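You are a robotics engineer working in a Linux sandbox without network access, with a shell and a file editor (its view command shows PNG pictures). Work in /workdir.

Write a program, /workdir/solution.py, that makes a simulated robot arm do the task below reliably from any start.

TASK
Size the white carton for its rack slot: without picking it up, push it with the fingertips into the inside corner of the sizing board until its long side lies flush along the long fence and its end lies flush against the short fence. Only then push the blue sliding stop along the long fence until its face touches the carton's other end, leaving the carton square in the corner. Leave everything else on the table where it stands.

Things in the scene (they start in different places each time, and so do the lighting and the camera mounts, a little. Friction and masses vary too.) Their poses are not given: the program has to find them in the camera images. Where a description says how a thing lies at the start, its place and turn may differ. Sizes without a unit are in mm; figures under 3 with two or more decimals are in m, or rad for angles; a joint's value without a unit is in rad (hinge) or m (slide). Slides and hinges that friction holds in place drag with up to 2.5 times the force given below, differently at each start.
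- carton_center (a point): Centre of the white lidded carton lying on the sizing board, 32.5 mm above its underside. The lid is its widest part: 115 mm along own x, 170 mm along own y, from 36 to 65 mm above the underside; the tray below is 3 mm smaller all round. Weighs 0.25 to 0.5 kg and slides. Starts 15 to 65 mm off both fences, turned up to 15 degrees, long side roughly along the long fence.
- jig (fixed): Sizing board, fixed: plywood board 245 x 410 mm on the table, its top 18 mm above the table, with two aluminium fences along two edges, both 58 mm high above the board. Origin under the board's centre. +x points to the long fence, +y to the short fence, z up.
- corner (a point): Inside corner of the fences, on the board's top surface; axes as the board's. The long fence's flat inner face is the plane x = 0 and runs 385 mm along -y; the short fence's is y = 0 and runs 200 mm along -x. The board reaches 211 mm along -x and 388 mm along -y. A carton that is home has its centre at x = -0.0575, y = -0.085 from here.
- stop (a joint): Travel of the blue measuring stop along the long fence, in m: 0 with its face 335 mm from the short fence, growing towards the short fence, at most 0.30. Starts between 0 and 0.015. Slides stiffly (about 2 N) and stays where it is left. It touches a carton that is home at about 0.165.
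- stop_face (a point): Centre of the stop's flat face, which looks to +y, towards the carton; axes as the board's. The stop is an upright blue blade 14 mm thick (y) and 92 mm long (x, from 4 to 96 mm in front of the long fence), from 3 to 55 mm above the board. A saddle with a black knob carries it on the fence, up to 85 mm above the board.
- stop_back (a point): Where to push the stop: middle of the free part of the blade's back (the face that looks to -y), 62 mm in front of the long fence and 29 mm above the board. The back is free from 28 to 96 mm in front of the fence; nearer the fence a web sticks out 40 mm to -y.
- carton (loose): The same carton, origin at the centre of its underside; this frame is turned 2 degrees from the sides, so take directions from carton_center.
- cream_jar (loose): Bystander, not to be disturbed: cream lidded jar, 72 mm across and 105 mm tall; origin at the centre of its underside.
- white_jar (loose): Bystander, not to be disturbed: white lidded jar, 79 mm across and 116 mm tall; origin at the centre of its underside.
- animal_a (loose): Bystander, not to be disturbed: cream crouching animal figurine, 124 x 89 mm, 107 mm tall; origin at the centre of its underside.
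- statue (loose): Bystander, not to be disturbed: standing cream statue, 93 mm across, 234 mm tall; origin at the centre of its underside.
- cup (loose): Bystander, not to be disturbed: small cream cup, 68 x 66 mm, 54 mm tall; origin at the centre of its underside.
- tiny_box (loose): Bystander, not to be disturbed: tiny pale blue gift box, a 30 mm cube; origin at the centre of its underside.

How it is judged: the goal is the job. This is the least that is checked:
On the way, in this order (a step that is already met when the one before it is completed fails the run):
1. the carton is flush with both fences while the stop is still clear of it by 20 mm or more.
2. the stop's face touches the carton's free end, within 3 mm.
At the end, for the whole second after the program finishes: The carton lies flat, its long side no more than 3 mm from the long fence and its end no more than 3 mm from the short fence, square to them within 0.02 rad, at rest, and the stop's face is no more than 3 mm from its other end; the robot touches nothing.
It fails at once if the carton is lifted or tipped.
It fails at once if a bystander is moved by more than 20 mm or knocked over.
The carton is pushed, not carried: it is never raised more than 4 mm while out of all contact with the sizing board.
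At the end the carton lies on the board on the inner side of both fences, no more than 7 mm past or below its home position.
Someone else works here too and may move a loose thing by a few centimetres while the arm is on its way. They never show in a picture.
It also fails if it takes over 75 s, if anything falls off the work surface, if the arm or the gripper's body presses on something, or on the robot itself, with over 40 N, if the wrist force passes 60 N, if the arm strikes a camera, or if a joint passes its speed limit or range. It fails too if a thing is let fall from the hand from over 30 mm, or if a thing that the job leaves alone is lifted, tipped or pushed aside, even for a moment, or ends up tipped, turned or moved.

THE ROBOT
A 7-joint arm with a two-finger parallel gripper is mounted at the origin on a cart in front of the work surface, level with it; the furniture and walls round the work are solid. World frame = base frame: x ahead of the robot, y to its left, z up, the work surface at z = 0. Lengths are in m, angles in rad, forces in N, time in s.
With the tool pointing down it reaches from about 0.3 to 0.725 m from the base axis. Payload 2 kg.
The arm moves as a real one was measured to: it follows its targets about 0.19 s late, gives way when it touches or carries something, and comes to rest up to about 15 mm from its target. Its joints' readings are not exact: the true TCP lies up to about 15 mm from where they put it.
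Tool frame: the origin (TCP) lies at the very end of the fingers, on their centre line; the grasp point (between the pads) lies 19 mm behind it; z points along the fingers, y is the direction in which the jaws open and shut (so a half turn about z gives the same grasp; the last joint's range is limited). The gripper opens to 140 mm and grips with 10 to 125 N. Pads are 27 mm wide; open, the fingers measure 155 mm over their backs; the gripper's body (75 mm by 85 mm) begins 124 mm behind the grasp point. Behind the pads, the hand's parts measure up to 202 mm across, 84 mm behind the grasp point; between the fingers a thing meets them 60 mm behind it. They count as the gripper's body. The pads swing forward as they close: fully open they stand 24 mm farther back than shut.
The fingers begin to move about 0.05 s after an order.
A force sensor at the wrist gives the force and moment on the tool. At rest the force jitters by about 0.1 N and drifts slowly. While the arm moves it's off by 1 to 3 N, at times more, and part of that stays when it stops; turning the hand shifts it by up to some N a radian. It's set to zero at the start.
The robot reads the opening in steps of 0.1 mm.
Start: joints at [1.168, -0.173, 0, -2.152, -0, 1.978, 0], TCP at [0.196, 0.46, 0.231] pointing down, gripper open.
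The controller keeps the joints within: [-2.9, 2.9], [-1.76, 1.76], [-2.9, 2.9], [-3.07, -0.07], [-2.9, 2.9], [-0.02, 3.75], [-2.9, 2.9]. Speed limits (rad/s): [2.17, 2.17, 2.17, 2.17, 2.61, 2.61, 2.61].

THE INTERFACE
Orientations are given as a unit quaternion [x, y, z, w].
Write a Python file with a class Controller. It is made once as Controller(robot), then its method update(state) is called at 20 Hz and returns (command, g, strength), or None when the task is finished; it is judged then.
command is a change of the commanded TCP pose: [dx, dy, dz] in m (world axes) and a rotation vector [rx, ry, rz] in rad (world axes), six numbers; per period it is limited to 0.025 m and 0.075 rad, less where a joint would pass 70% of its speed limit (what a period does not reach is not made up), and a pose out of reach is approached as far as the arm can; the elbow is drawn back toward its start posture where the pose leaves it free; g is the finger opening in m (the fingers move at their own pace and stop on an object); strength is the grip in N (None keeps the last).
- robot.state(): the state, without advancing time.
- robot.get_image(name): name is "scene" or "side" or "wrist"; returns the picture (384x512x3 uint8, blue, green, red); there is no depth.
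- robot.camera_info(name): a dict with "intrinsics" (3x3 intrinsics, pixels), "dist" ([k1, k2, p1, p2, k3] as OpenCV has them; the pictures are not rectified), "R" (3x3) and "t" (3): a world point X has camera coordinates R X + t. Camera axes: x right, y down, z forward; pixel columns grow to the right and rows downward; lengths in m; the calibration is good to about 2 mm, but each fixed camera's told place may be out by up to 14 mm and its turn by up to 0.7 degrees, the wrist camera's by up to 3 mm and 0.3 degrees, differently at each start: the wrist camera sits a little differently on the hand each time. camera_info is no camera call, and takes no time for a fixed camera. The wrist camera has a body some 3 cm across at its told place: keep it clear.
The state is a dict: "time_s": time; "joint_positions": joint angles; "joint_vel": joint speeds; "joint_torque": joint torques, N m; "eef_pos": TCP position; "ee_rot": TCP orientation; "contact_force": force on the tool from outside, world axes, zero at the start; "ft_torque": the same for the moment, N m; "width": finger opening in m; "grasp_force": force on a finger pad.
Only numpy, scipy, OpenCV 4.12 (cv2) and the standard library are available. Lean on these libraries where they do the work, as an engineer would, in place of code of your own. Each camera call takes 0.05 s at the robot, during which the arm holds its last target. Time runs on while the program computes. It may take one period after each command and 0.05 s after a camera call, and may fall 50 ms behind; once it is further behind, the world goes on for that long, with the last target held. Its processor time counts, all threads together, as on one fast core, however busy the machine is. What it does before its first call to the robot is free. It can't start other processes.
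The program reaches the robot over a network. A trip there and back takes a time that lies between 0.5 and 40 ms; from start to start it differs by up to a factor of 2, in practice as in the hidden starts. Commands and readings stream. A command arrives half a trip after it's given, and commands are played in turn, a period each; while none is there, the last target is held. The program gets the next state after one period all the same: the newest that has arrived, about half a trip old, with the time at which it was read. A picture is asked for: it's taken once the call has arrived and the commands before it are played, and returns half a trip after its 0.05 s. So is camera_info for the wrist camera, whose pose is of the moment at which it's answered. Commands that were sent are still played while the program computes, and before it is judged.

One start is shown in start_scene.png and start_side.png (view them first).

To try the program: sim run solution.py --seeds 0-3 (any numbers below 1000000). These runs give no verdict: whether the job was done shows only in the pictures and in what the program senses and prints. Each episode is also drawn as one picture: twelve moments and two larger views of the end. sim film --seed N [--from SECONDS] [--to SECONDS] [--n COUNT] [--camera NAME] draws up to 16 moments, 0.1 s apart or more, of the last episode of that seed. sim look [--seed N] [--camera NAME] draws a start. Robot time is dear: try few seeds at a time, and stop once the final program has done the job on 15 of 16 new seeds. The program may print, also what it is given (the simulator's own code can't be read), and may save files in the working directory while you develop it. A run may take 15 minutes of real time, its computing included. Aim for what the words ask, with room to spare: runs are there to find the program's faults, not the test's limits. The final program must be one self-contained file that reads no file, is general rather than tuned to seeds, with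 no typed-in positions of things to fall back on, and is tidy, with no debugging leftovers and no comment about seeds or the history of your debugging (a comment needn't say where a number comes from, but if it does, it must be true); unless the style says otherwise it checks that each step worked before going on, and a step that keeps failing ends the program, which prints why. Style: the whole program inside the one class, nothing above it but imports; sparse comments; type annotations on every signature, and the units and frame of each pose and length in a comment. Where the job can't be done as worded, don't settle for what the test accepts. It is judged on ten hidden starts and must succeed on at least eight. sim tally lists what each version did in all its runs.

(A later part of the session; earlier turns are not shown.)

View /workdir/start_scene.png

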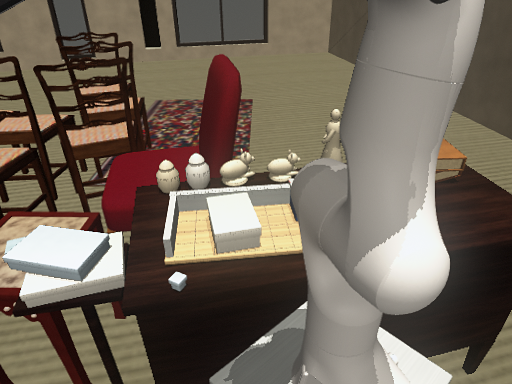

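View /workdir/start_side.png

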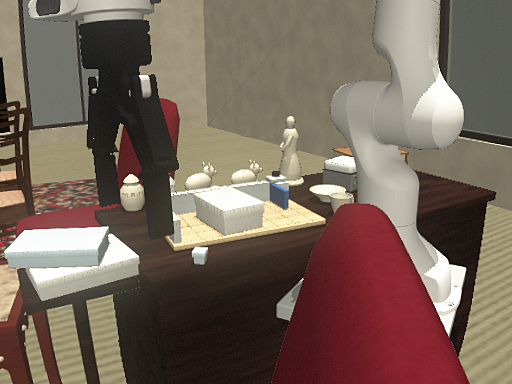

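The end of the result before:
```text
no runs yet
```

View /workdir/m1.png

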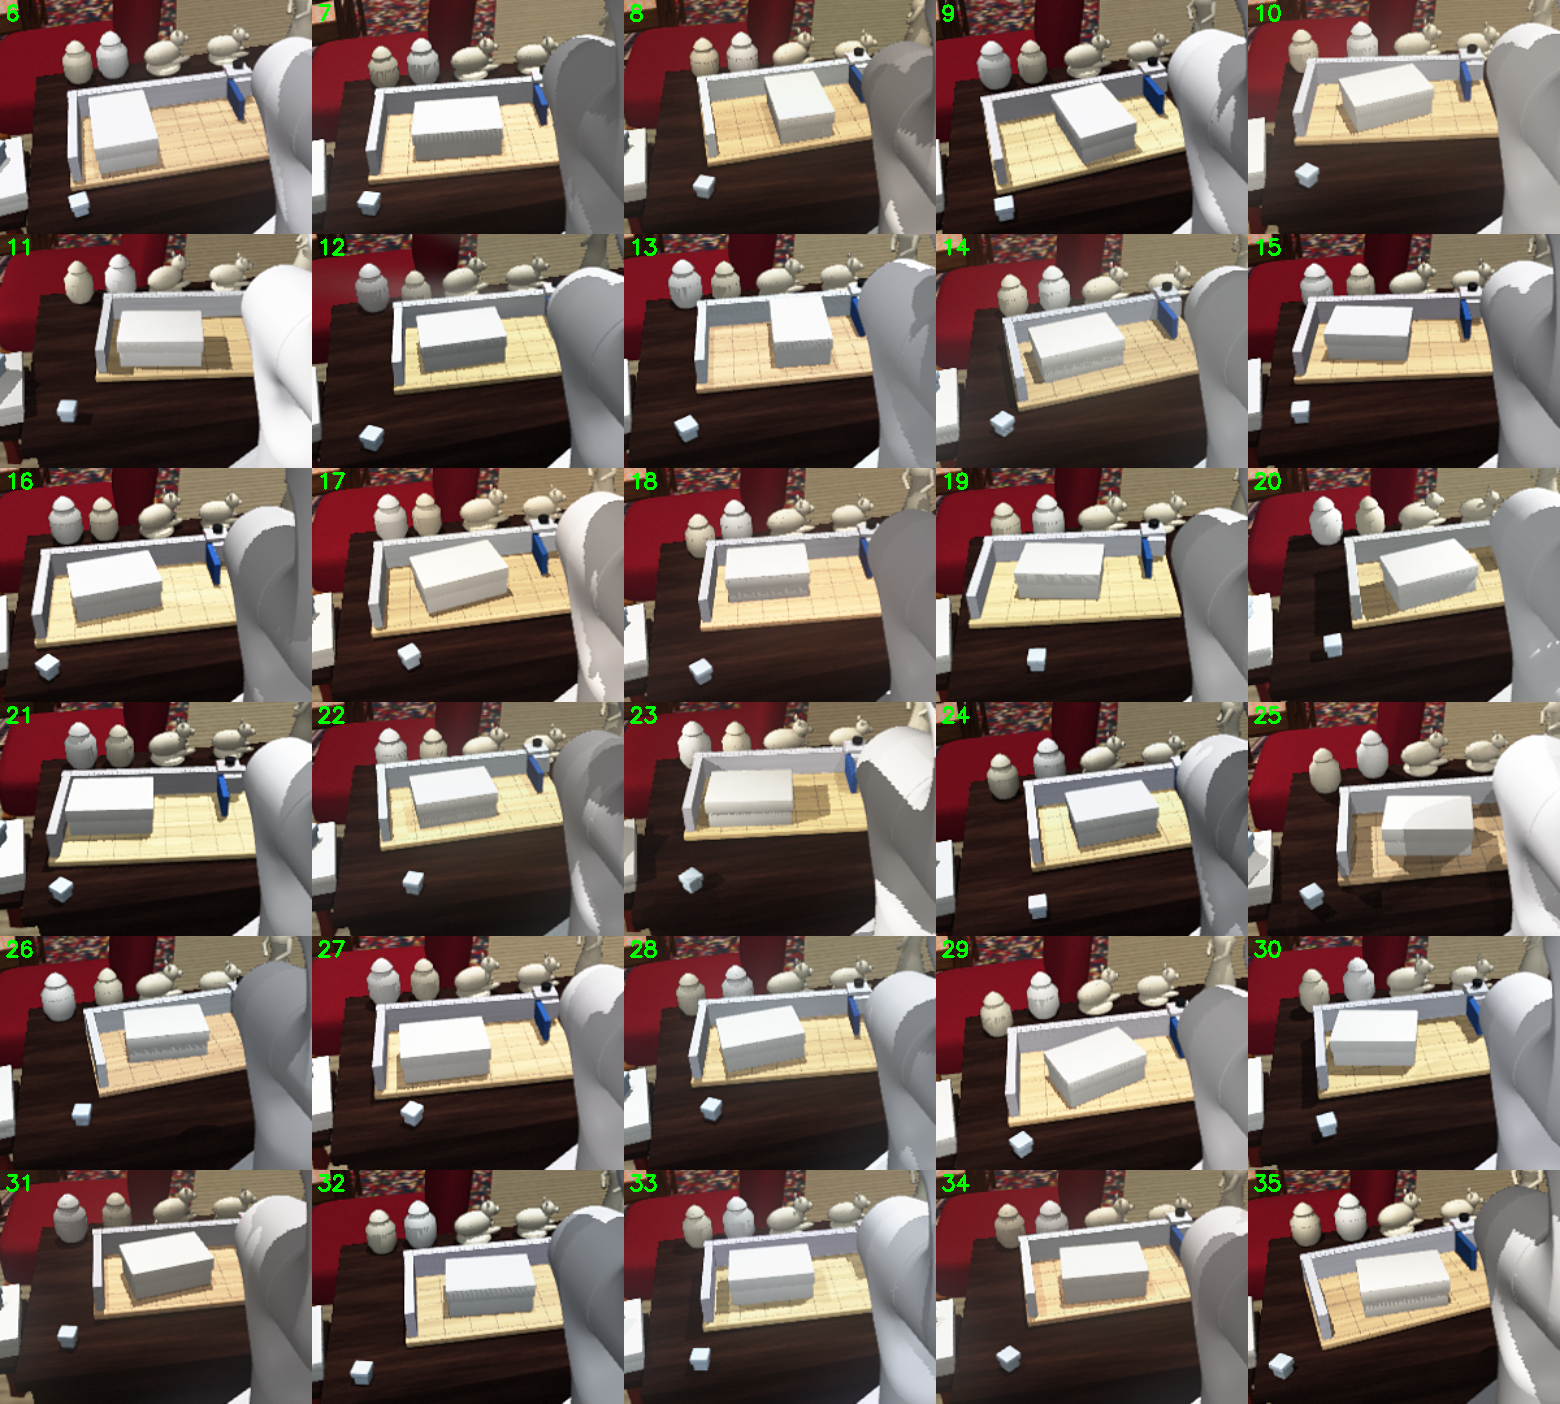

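```bash
mkdir -p /workdir/dev; cd /workdir; cat > dev/p0.py <<'E'
import numpy as np, cv2
from scipy.spatial.transform import Rotation as R
class Controller:
    def __init__(s, robot):
        np.set_printoptions(precision=4,suppress=True)
        st=robot.state(); print(st)
        Rt=R.from_quat(st['ee_rot']).as_matrix(); print(Rt)
        for n in ['scene','side','wrist']:
            c=robot.camera_info(n); print(n,c)
            Rc=np.array(c['R']);p=-Rc.T@np.array(c['t']);print('pos',p)
        print('cam in tool',Rt.T@(p-st['eef_pos']),Rt.T@Rc.T)
    def update(s,st): return None
E
sim run dev/p0.py --seeds 4
```

```text
seed 4: ran (1.33 s)
  peaks (forces smoothed over 0.04 s; joint_speed as a share of its limit): {'wrist_N': 0.03, 'joint_speed': 0.0}
  printed:
    {'time_s': 0.0, 'joint_positions': array([ 1.168 , -0.1742,  0.    , -2.1525,  0.    ,  1.9783, -0.    ]), 'joint_vel': array([-0.0003, -0.0006, -0.0007,  0.0003,  0.0002,  0.0004, -0.    ]), 'joint_torque': array([ -0.0248, -25.369 ,  -0.2124,  23.8757,   0.6357,   2.5938,
             0.0026]), 'eef_pos': array([0.1959, 0.4597, 0.2312]), 'ee_rot': array([ 0.8343,  0.5514, -0.    ,  0.    ]), 'contact_force': array([0., 0., 0.]), 'ft_torque': array([ 0.0106, -0.0076,  0.0114]), 'grasp_force': 0.0, 'width': 0.139971}
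    [[ 0.392  0.92  -0.   ]
     [ 0.92  -0.392 -0.   ]
     [-0.    -0.    -1.   ]]
    scene {'intrinsics': array([[364.0611,   0.    , 261.279 ],
           [  0.    , 364.0611, 192.1723],
           [  0.    ,   0.    ,   1.    ]]), 'dist': array([-0.0494,  0.    ,  0.    ,  0.    ,  0.    ]), 'R': array([[-0.6872, -0.7264,  0.0096],
           [-0.3956,  0.3631, -0.8436],
           [ 0.6093, -0.5835, -0.5369]]), 't': array([0.132 , 0.3231, 0.6475])}
    pos [-0.176   0.3564  0.6189]
    side {'intrinsics': array([[465.9053,   0.    , 244.2472],
           [  0.    , 465.9053, 194.266 ],
           [  0.    ,   0.    ,   1.    ]]), 'dist': array([-0.1751,  0.    ,  0.    ,  0.    ,  0.    ]), 'R': array([[-0.8476, -0.5299,  0.0266],
           [-0.161 ,  0.2091, -0.9646],
           [ 0.5056, -0.8219, -0.2626]]), 't': array([0.2525, 0.1923, 0.9042])}
    pos [-0.2121  0.8367  0.4162]
    wrist {'intrinsics': array([[303.983 ,   0.    , 257.5507],
           [  0.    , 303.983 , 192.7502],
           [  0.    ,   0.    ,   1.    ]]), 'dist': array([-0.0672,  0.    ,  0.    ,  0.    ,  0.    ]), 'R': array([[-0.92  ,  0.392 ,  0.0004],
           [ 0.384 ,  0.901 ,  0.2019],
           [ 0.0788,  0.1858, -0.9794]]), 't': array([ 0.0217, -0.515 ,  0.3574])}
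    pos [0.1896 0.389  0.454 ]
    cam in tool [-0.0675  0.0219 -0.2228] [[ 0.      0.9794  0.2019]
     [-1.      0.0001 -0.0004]
     [-0.0004 -0.2019  0.9794]]
1 run
```

```bash
cd /workdir; mkdir -p dev/d; cat > dev/p1.py <<'E'
import numpy as np, cv2, pickle, time, os
from scipy.spatial.transform import Rotation as R
class Controller:
    def __init__(s, robot):
        s.r=robot; s.st=robot.state(); s.p=s.st['eef_pos'].copy(); s.q=R.from_quat(s.st['ee_rot']); s.g=0.14
        s.log=[]; s.shots=[]; s.gen=s.run()
    def shot(s,n):
        s.shots.append((n,s.r.get_image(n),s.r.camera_info(n),s.r.state()))
    def move(s,p,yaw,T):
        p0=s.p.copy(); q0=s.q; q1=R.from_euler('xz',[np.pi,yaw]); w=(q1*q0.inv()).as_rotvec(); n=int(T*20)
        for i in range(1,n+1):
            a=i/n; a=a*a*(3-2*a)
            pn=p0+a*(np.array(p)-p0); qn=R.from_rotvec(a*w)*q0
            c=np.r_[pn-s.p,(qn*s.q.inv()).as_rotvec()]; s.p=pn; s.q=qn
            yield c
    def wait(s,T):
        for i in range(int(T*20)): yield np.zeros(6)
    def run(s):
        s.shot('scene'); s.shot('side')
        y=-0.6
        yield from s.move([0.46,-0.17,0.26],y,3.0)
        yield from s.wait(1.0)
        s.shot('wrist'); s.shot('scene'); s.shot('side')
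        s.g=0
        yield from s.move([0.47,-0.17,0.17],y,1.0)
        yield from s.wait(1.0)
        s.shot('wrist')
        k=len(os.listdir('/workdir/dev/d'))
        pickle.dump((s.shots,s.log),open(f'/workdir/dev/d/a{k}.pk','wb')); print(k)
    def update(s,st):
        s.st=st; s.log.append((st,s.p.copy(),s.q.as_quat()))
        c=next(s.gen,None)
        return None if c is None else (c,s.g,20)
E
for s in 4 6 9 25; do sim run dev/p1.py --seeds $s; done; python3 -c "
import pickle,cv2,numpy as np
rows=[]
for k in range(4):
    sh,log=pickle.load(open(f'dev/d/a{k}.pk','rb'))
    rows.append(np.hstack([sh[2][1],sh[5][1],sh[3][1]]))
cv2.imwrite('m1.png',np.vstack(rows))
from scipy.spatial.transform import Rotation as R
np.set_printoptions(precision=1,suppress=True)
for st,p,q in log[::3]: print(round(st['time_s'],2),p*1000,(st['eef_pos']-p)*1000,np.degrees((R.from_quat(st['ee_rot'])*R.from_quat(q).inv()).as_rotvec()),st['contact_force'],round(st['width'],3))
print(st['joint_positions'])
"
```

View /workdir/m1.png

```text
seed 4: ran (7.85 s)
  peaks (forces smoothed over 0.04 s; joint_speed as a share of its limit): {'wrist_N': 0.82, 'joint_speed': 0.29}
  printed:
    0
seed 4 drawn, picture: /workdir/pics/film_2_4.png
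1 run
seed 6: ran (7.76 s)
  peaks (forces smoothed over 0.04 s; joint_speed as a share of its limit): {'wrist_N': 0.82, 'joint_speed': 0.29}
  printed:
    1
seed 6 drawn, picture: /workdir/pics/film_3_6.png
1 run
seed 9: ran (7.75 s)
  peaks (forces smoothed over 0.04 s; joint_speed as a share of its limit): {'wrist_N': 0.81, 'joint_speed': 0.29}
  printed:
    2
seed 9 drawn, picture: /workdir/pics/film_4_9.png
1 run
seed 25: ran (7.86 s)
  peaks (forces smoothed over 0.04 s; joint_speed as a share of its limit): {'wrist_N': 0.82, 'joint_speed': 0.29}
  printed:
    3
seed 25 drawn, picture: /workdir/pics/film_5_25.png
1 run
0.0 [195.9 459.7 231.2] [0. 0. 0.] [0. 0. 0.] [0. 0. 0.] 0.14
0.3 [197.8 455.2 231.4] [-1.9  4.6 -0.2] [-0.  -0.   0.7] [ 0.  -0.1 -0. ] 0.14
0.45 [203.3 442.1 232. ] [-7.  17.1 -1.2] [-0.   0.   2.8] [-0.   0.7  0.6] 0.14
0.6 [211.9 421.5 233. ] [-11.2  32.2  -4.1] [-0.2  0.2  5. ] [-0.1  1.8  0.1] 0.14
0.75 [223.4 394.2 234.2] [-13.6  45.4  -6.3] [-0.3  0.4  6.7] [-0.2  1.4  0. ] 0.14
0.9 [237.2 361.3 235.7] [-15.6  56.4  -6.5] [-0.1  0.7  8.1] [-0.6  1.  -0.3] 0.14
1.05 [252.9 323.7 237.4] [-17.2  64.   -5.8] [-0.   0.8  9.3] [ 1.  -0.1  1.7] 0.14
1.2 [270.3 282.3 239.3] [-18.3  68.9  -5. ] [-0.   0.8 10.2] [-0.6  0.6 -0.7] 0.14
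1.35 [288.9 238.1 241.3] [-19.   71.8  -4.5] [-0.   0.8 11. ] [-1.   1.4 -0.6] 0.14
1.5 [308.2 191.9 243.4] [-19.8  73.2  -4.2] [ 0.1  0.8 11.5] [0.1 2.2 1.3] 0.14
1.65 [327.9 144.9 245.6] [-20.5  73.3  -4. ] [ 0.2  0.7 11.9] [-0.5  1.1  0.4] 0.14
1.8 [347.7  97.8 247.8] [-21.2  72.4  -3.8] [ 0.4  0.5 12. ] [-0.6  0.5 -0. ] 0.14
1.95 [367.   51.7 249.9] [-21.8  70.6  -3.8] [ 0.7  0.2 11.8] [0.2 1.9 1.9] 0.14
2.1 [385.6   7.4 251.9] [-25.7  67.3  -6.4] [ 0.8  0.1 11.5] [ 1.3 -0.6 -0.6] 0.14
2.25 [403.  -34.  253.8] [-30.3  64.   -6.3] [ 1.1 -0.2 11. ] [0.1 0.4 1.8] 0.14
2.4 [418.7 -71.6 255.5] [-32.8  60.2  -4.3] [ 1.4 -0.3 10.3] [ 1.1 -1.3  1.2] 0.14
2.55 [ 432.5 -104.5  257. ] [-32.   53.7  -2.9] [ 1.1 -0.4  9.3] [-0.8  0.5 -0.9] 0.14
2.7 [ 444.  -131.7  258.3] [-29.3  43.5  -2.7] [ 0.4 -0.4  8.2] [ 0.5 -0.1  0.2] 0.14
2.85 [ 452.6 -152.4  259.2] [-26.   32.8  -2.8] [-0.1 -0.2  6.8] [ 0.5 -1.5 -0. ] 0.14
3.0 [ 458.1 -165.4  259.8] [-21.4  22.5  -2.8] [-0.3  0.1  5.1] [ 0.4 -1.1 -0. ] 0.14
3.15 [ 460. -170.  260.] [-15.6  10.3  -2.9] [-0.3  0.3  3.1] [ 0.1  0.4 -0.5] 0.14
3.3 [ 460. -170.  260.] [-10.7   0.4  -3.4] [-0.3  0.4  1.5] [-0.1 -0.8  0.2] 0.14
3.45 [ 460. -170.  260.] [-8.4 -1.6 -3.7] [-0.4  0.5  1. ] [0.3 0.5 0. ] 0.14
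3.6 [ 460. -170.  260.] [-7.4 -0.8 -3.4] [-0.5  0.5  0.9] [0.2 1.  0.1] 0.14
3.75 [ 460. -170.  260.] [-7.3 -0.4 -3. ] [-0.5  0.5  0.7] [-0.3  0.6  0.2] 0.14
3.9 [ 460. -170.  260.] [-7.4 -0.5 -2.7] [-0.5  0.5  0.5] [-0.2  0.4  0. ] 0.14
4.05 [ 460. -170.  260.] [-7.5 -0.6 -2.6] [-0.6  0.5  0.3] [-0.   0.7  0. ] 0.14
4.47 [ 460.1 -170.   259.3] [-7.8 -0.6 -2.1] [-0.6  0.6 -0.1] [-0.1  0.5  0.1] 0.14
4.62 [ 461.  -170.   250.6] [-8.8 -0.6  6.5] [-0.6  0.6 -0.1] [-0.1  0.5 -0.1] 0.114
4.78 [ 462.8 -170.   234.6] [-9.6 -0.7 20.4] [-0.6  0.7 -0.2] [-0.1  0.6  0.4] 0.076
4.92 [ 465. -170.  215.] [-8.1 -1.3 30.7] [-0.7  0.6 -0.4] [0.5 0.  0.7] 0.039
5.08 [ 467.2 -170.   195.4] [-7.4 -1.5 32. ] [-0.7  0.8 -0.5] [-0.   0.5  1. ] 0.002
5.22 [ 469.  -170.   179.4] [-7.1 -1.5 26.6] [-0.7  0.9 -0.5] [-0.1  1.1  0. ] 0.0
5.38 [ 469.9 -170.   170.7] [-6.5 -1.5 16.3] [-0.7  1.1 -0.5] [ 1.3  0.8 -0.9] 0.0
5.53 [ 470. -170.  170.] [-5.7 -1.6  3.9] [-0.7  1.2 -0.5] [ 0.3  0.2 -0.4] 0.0
5.67 [ 470. -170.  170.] [-5.3 -1.8 -0.6] [-0.7  1.3 -0.6] [ 0.1  0.5 -0.2] 0.0
5.83 [ 470. -170.  170.] [-4.8 -2.  -0.5] [-0.7  1.2 -0.6] [-0.2  0.4  0.4] 0.0
5.97 [ 470. -170.  170.] [-4.7 -2.1 -0.4] [-0.7  1.2 -0.6] [-0.1  0.5  0.2] 0.0
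6.12 [ 470. -170.  170.] [-4.6 -2.  -0.2] [-0.7  1.2 -0.6] [-0.2  0.6  0.1] 0.0
6.28 [ 470. -170.  170.] [-4.6 -2.  -0.2] [-0.7  1.1 -0.6] [-0.   0.6  0.2] 0.0
6.42 [ 470. -170.  170.] [-4.6 -2.  -0.1] [-0.7  1.1 -0.6] [-0.1  0.6  0.1] 0.0
[-0.2 -0.1 -0.2 -2.3 -0.   2.1  0.3]
```

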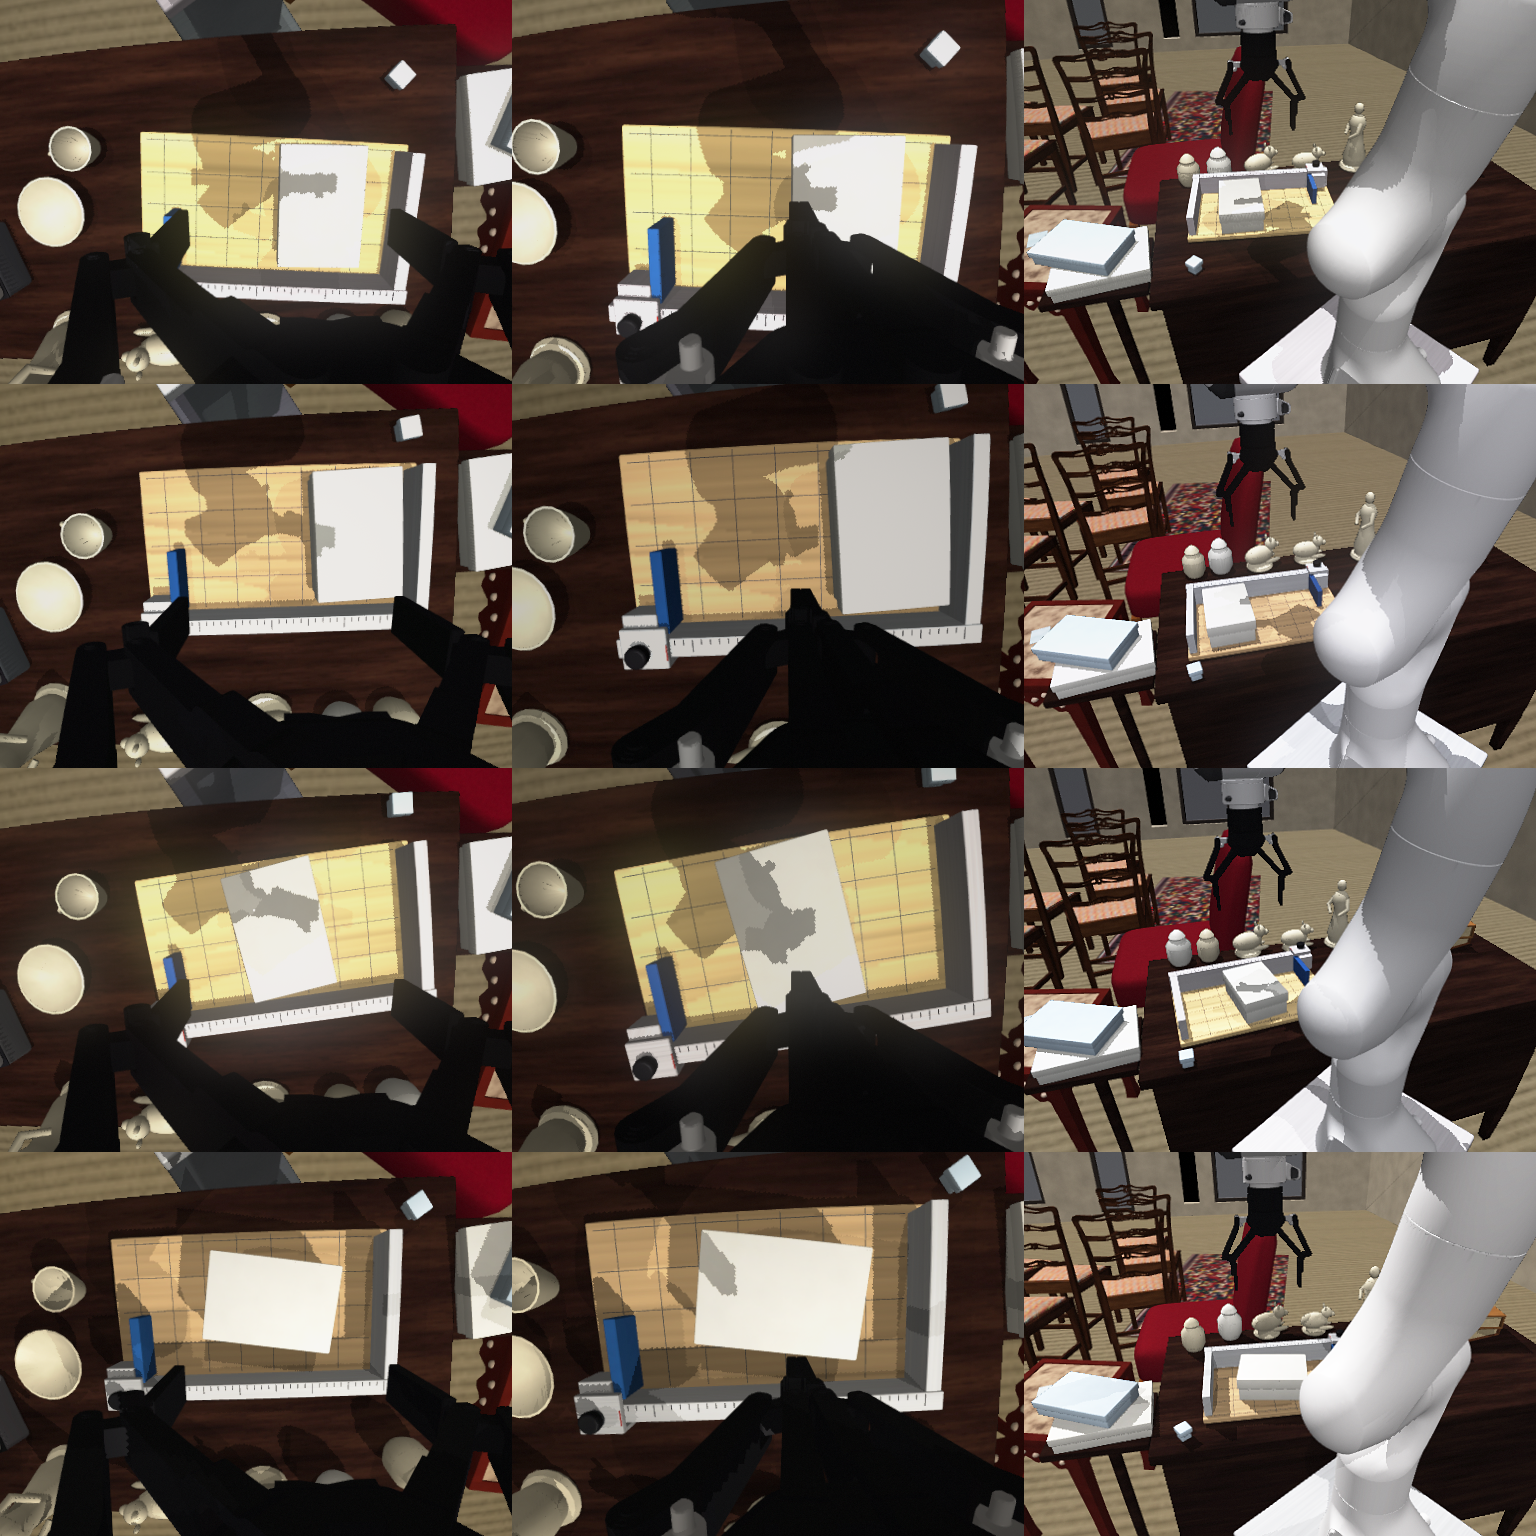

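```bash
cd /workdir; cat > dev/td.py <<'E'
import pickle,cv2,numpy as np
def proj(c,P):
    return cv2.projectPoints(P.reshape(-1,3).astype(float),cv2.Rodrigues(np.array(c['R']))[0],np.array(c['t']),np.array(c['intrinsics']),np.array(c['dist']))[0].reshape(P.shape[:-1]+(2,))
def top(img,c,z,x0=.2,x1=.75,y0=-.5,y1=.2,res=.002):
    X,Y=np.meshgrid(np.arange(x1,x0,-res),np.arange(y1,y0,-res),indexing='ij')
    uv=proj(c,np.dstack([X,Y,X*0+z])).astype(np.float32)
    return cv2.remap(img,uv,None,cv2.INTER_LINEAR)
if __name__=='__main__':
    rows=[]
    for k in range(4):
        sh,log=pickle.load(open(f'dev/d/a{k}.pk','rb'))
        rows.append(np.hstack([top(sh[i][1],sh[i][2],.018) for i in (0,1,2,5)]))
    cv2.imwrite('m1.png',np.vstack(rows))
    sh,log=pickle.load(open(f'dev/d/a1.pk','rb'))
    cv2.imwrite('m2.png',cv2.resize(sh[5][1],None,fx=3,fy=3,interpolation=cv2.INTER_CUBIC))
E
python3 dev/td.py
```

View /workdir/m1.png

View /workdir/m2.png

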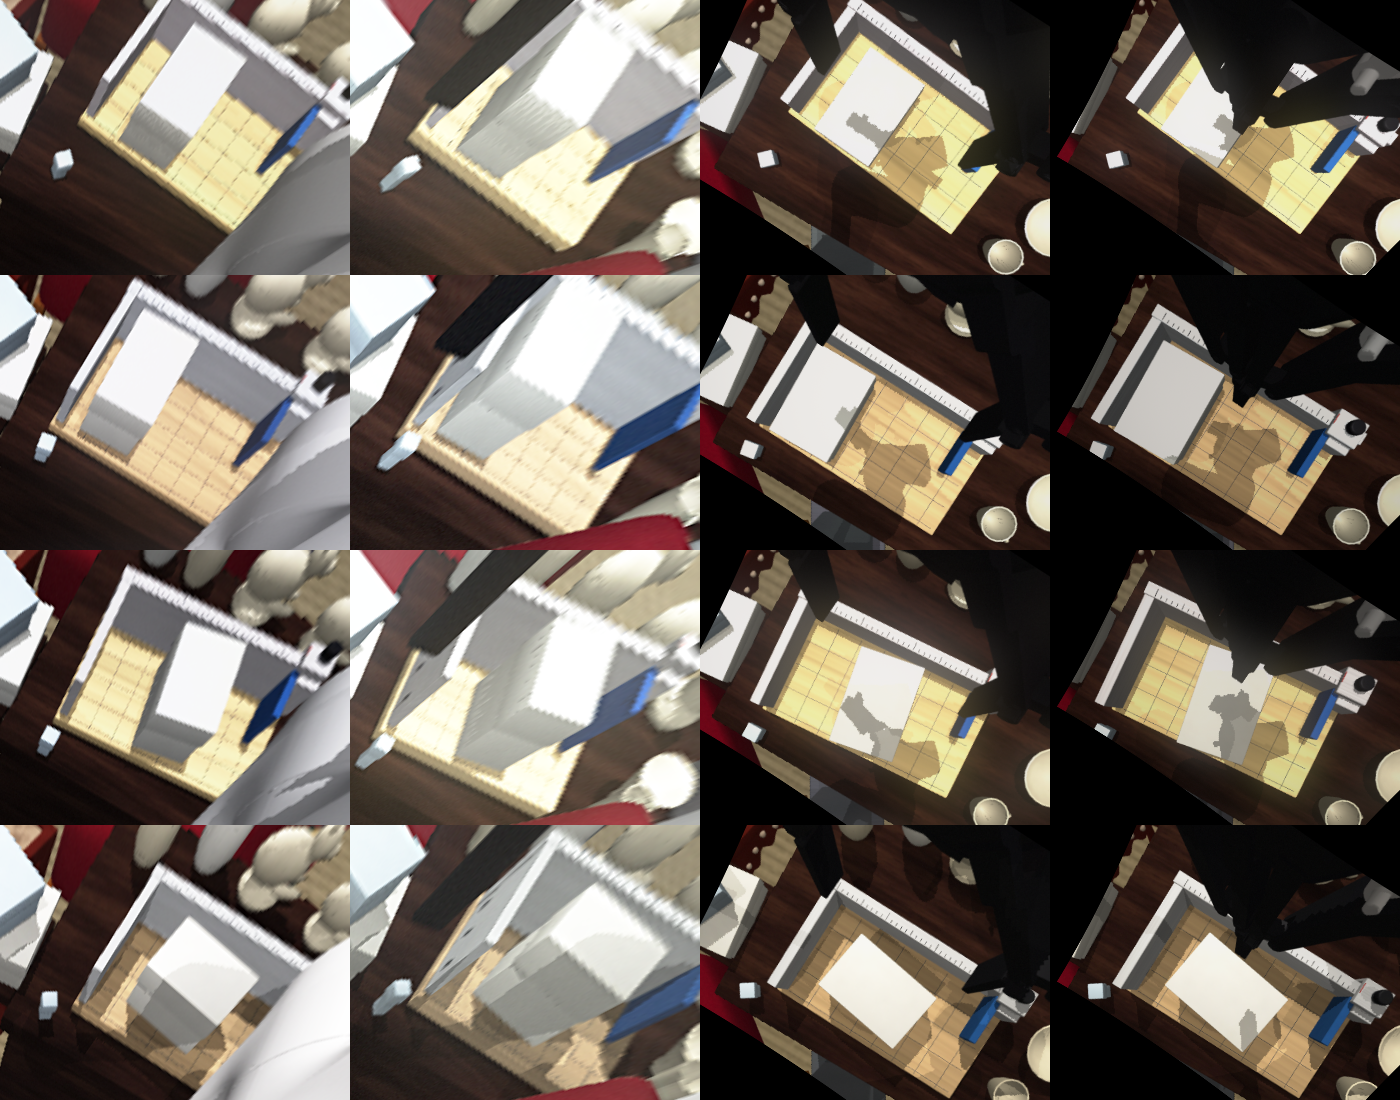

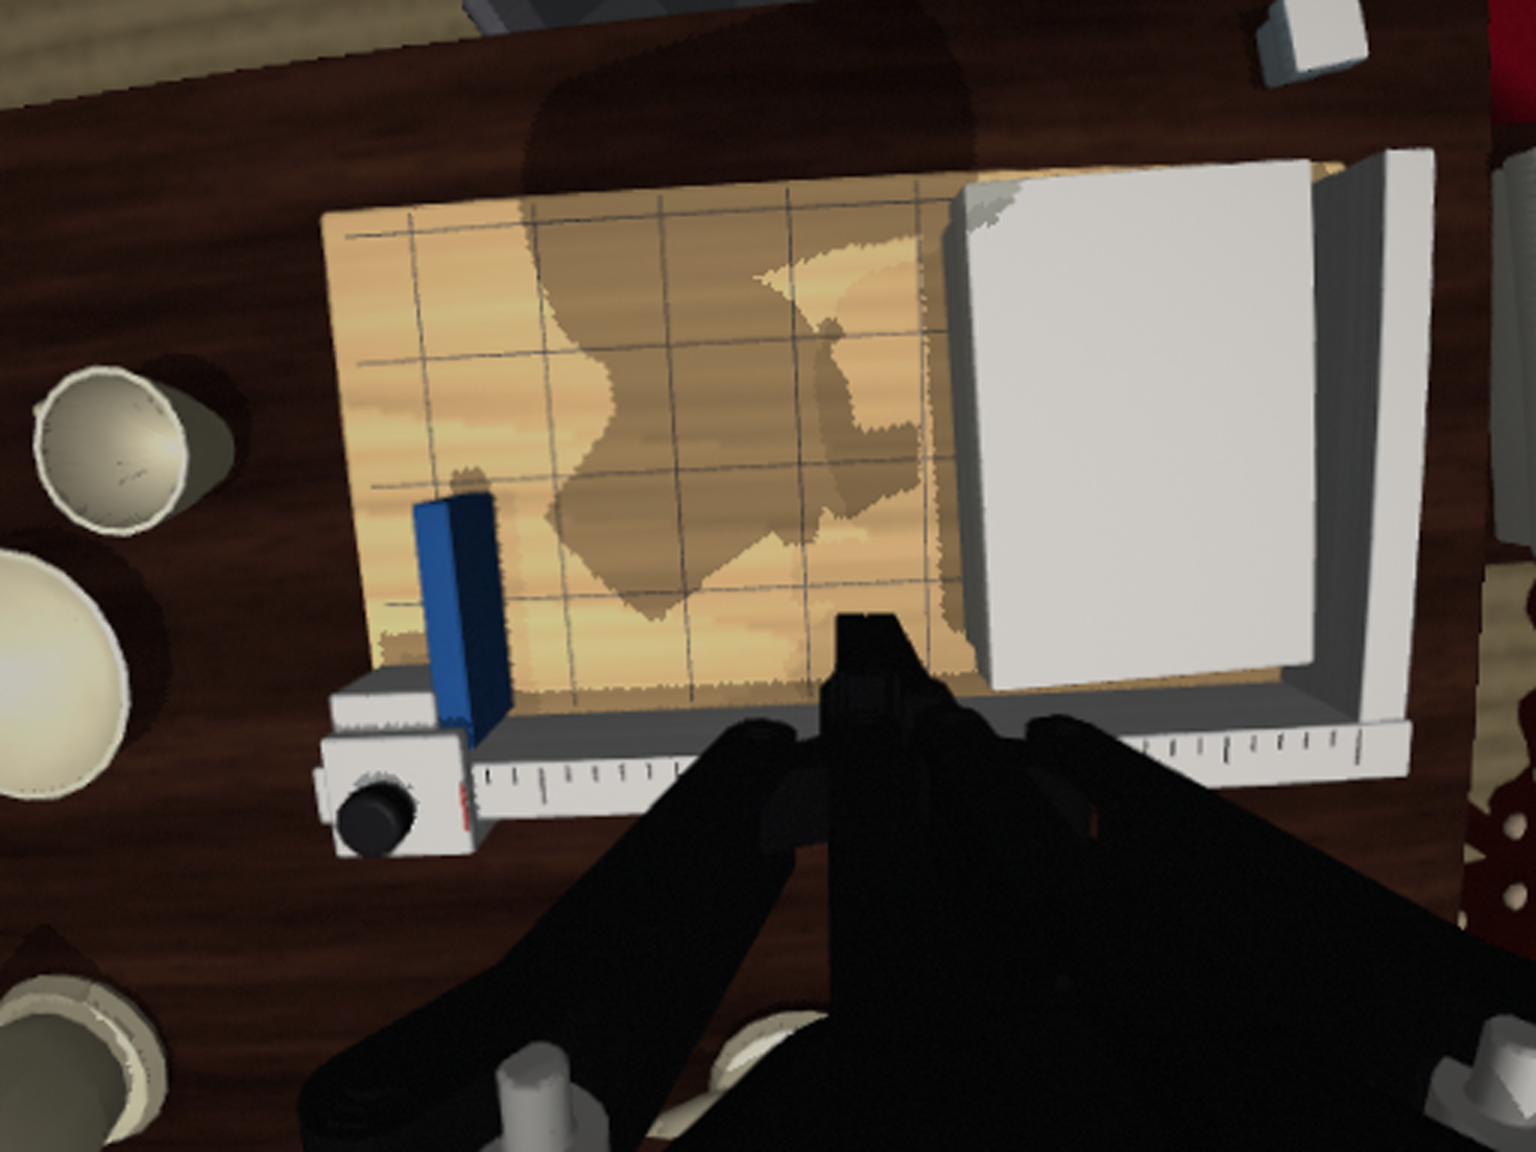

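```bash
cd /workdir; for s in $(seq 36 115); do p=$(sim look --seed $s --camera scene | awk '{print $2}'); cp $p dev/d/look_$s.png; done; python3 -c "
import cv2,numpy as np
I=[cv2.putText(cv2.imread(f'dev/d/look_{i}.png')[155:295,130:325].copy(),str(i),(5,135),0,0.5,(0,255,0),1) for i in range(36,116)]
cv2.imwrite('m1.png',np.vstack([np.hstack(I[8*i:8*i+8]) for i in range(10)]))
"
```

View /workdir/m1.png

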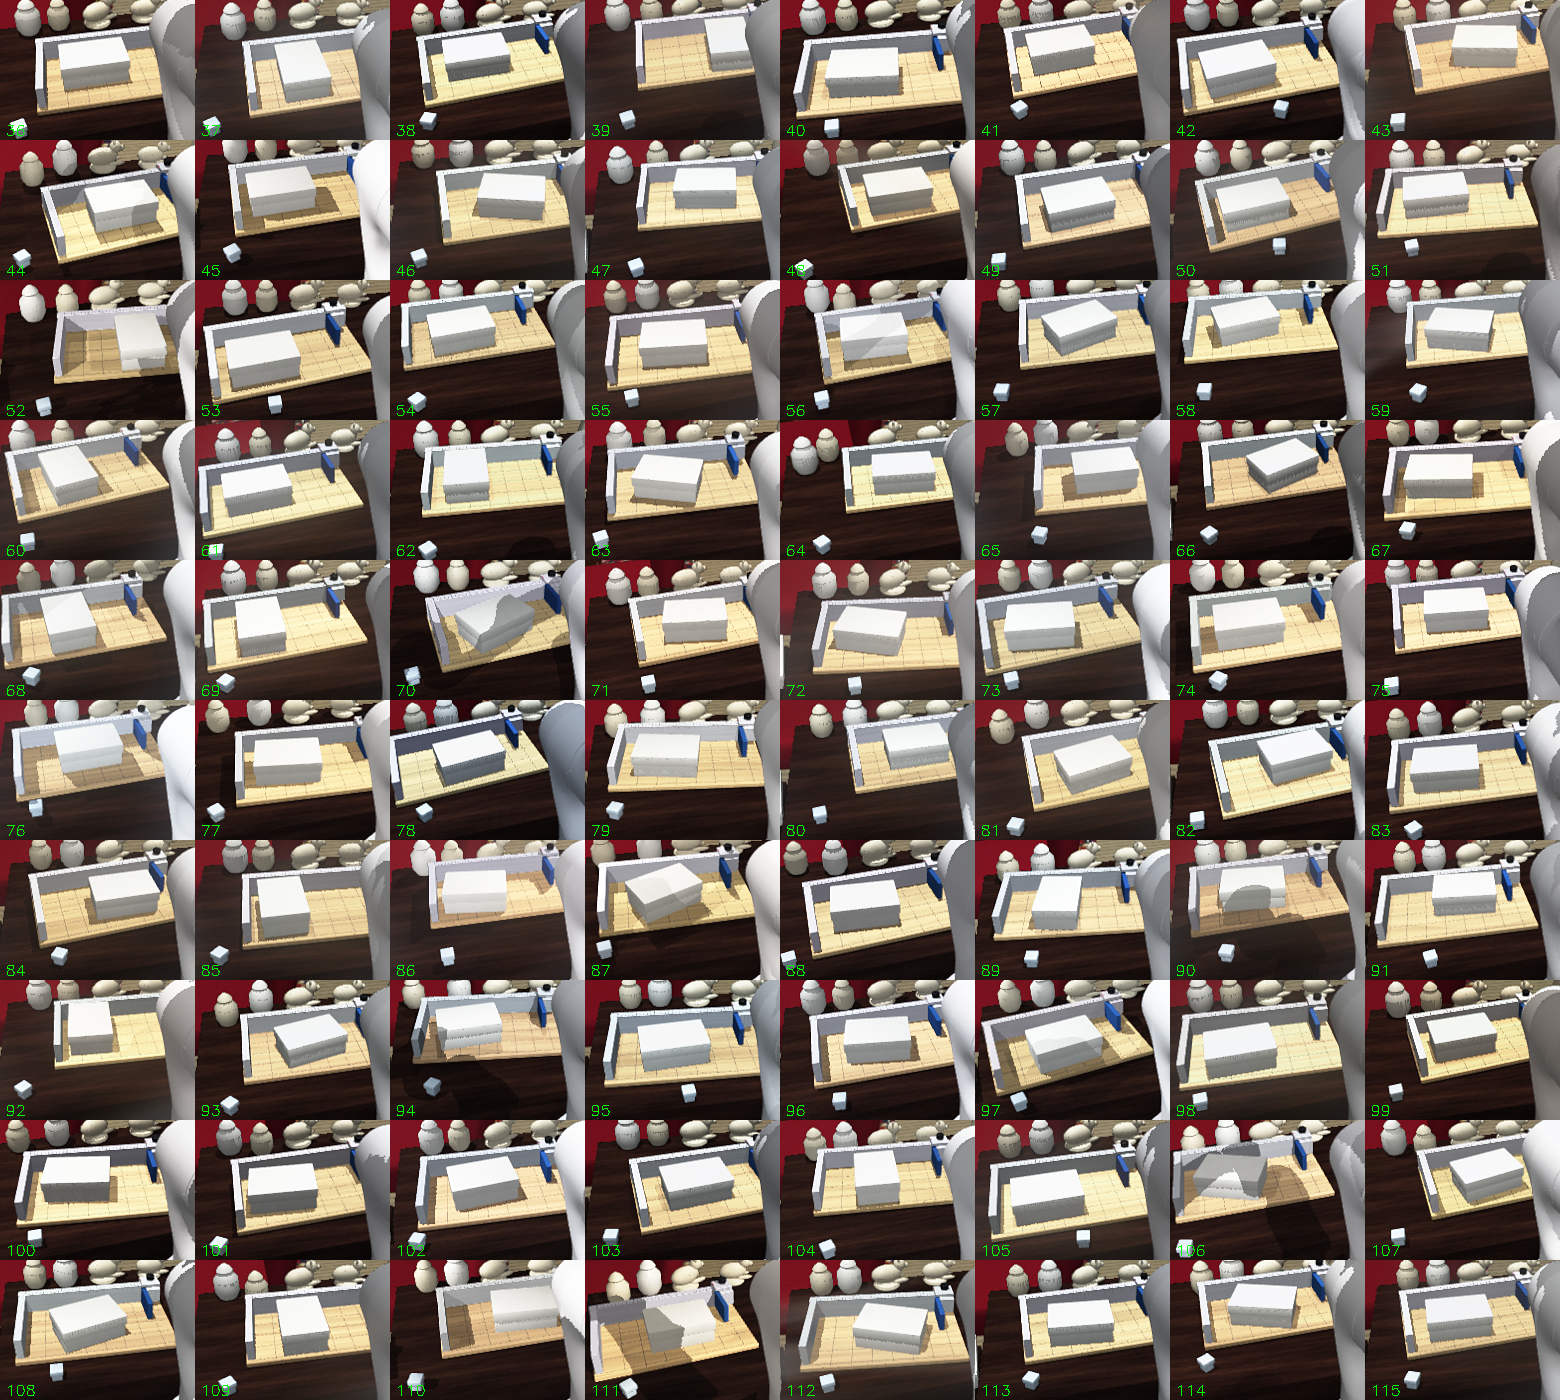

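```bash
cd /workdir; cat > dev/c.py <<'E'
import pickle,cv2,numpy as np
from td import *
rows=[]
def wood(i):
    h=cv2.cvtColor(i,cv2.COLOR_BGR2HSV); return cv2.inRange(h,(12,58,90),(35,190,255))
for k in range(4):
    sh,log=pickle.load(open(f'dev/d/a{k}.pk','rb'))
    t=top(sh[0][1],sh[0][2],.018,0.05,.85,-.6,.6,1.2/512); t=cv2.resize(t,(512,384))
    w=sh[2][1]
    rows.append(np.hstack([cv2.cvtColor(wood(t),8),cv2.cvtColor(wood(w),8),cv2.applyColorMap(cv2.convertScaleAbs(cv2.cvtColor(w,cv2.COLOR_BGR2HSV)[...,1],alpha=2),2)]))
cv2.imwrite('m1.png',np.vstack(rows))
E
python3 dev/c.py
```

View /workdir/m1.png

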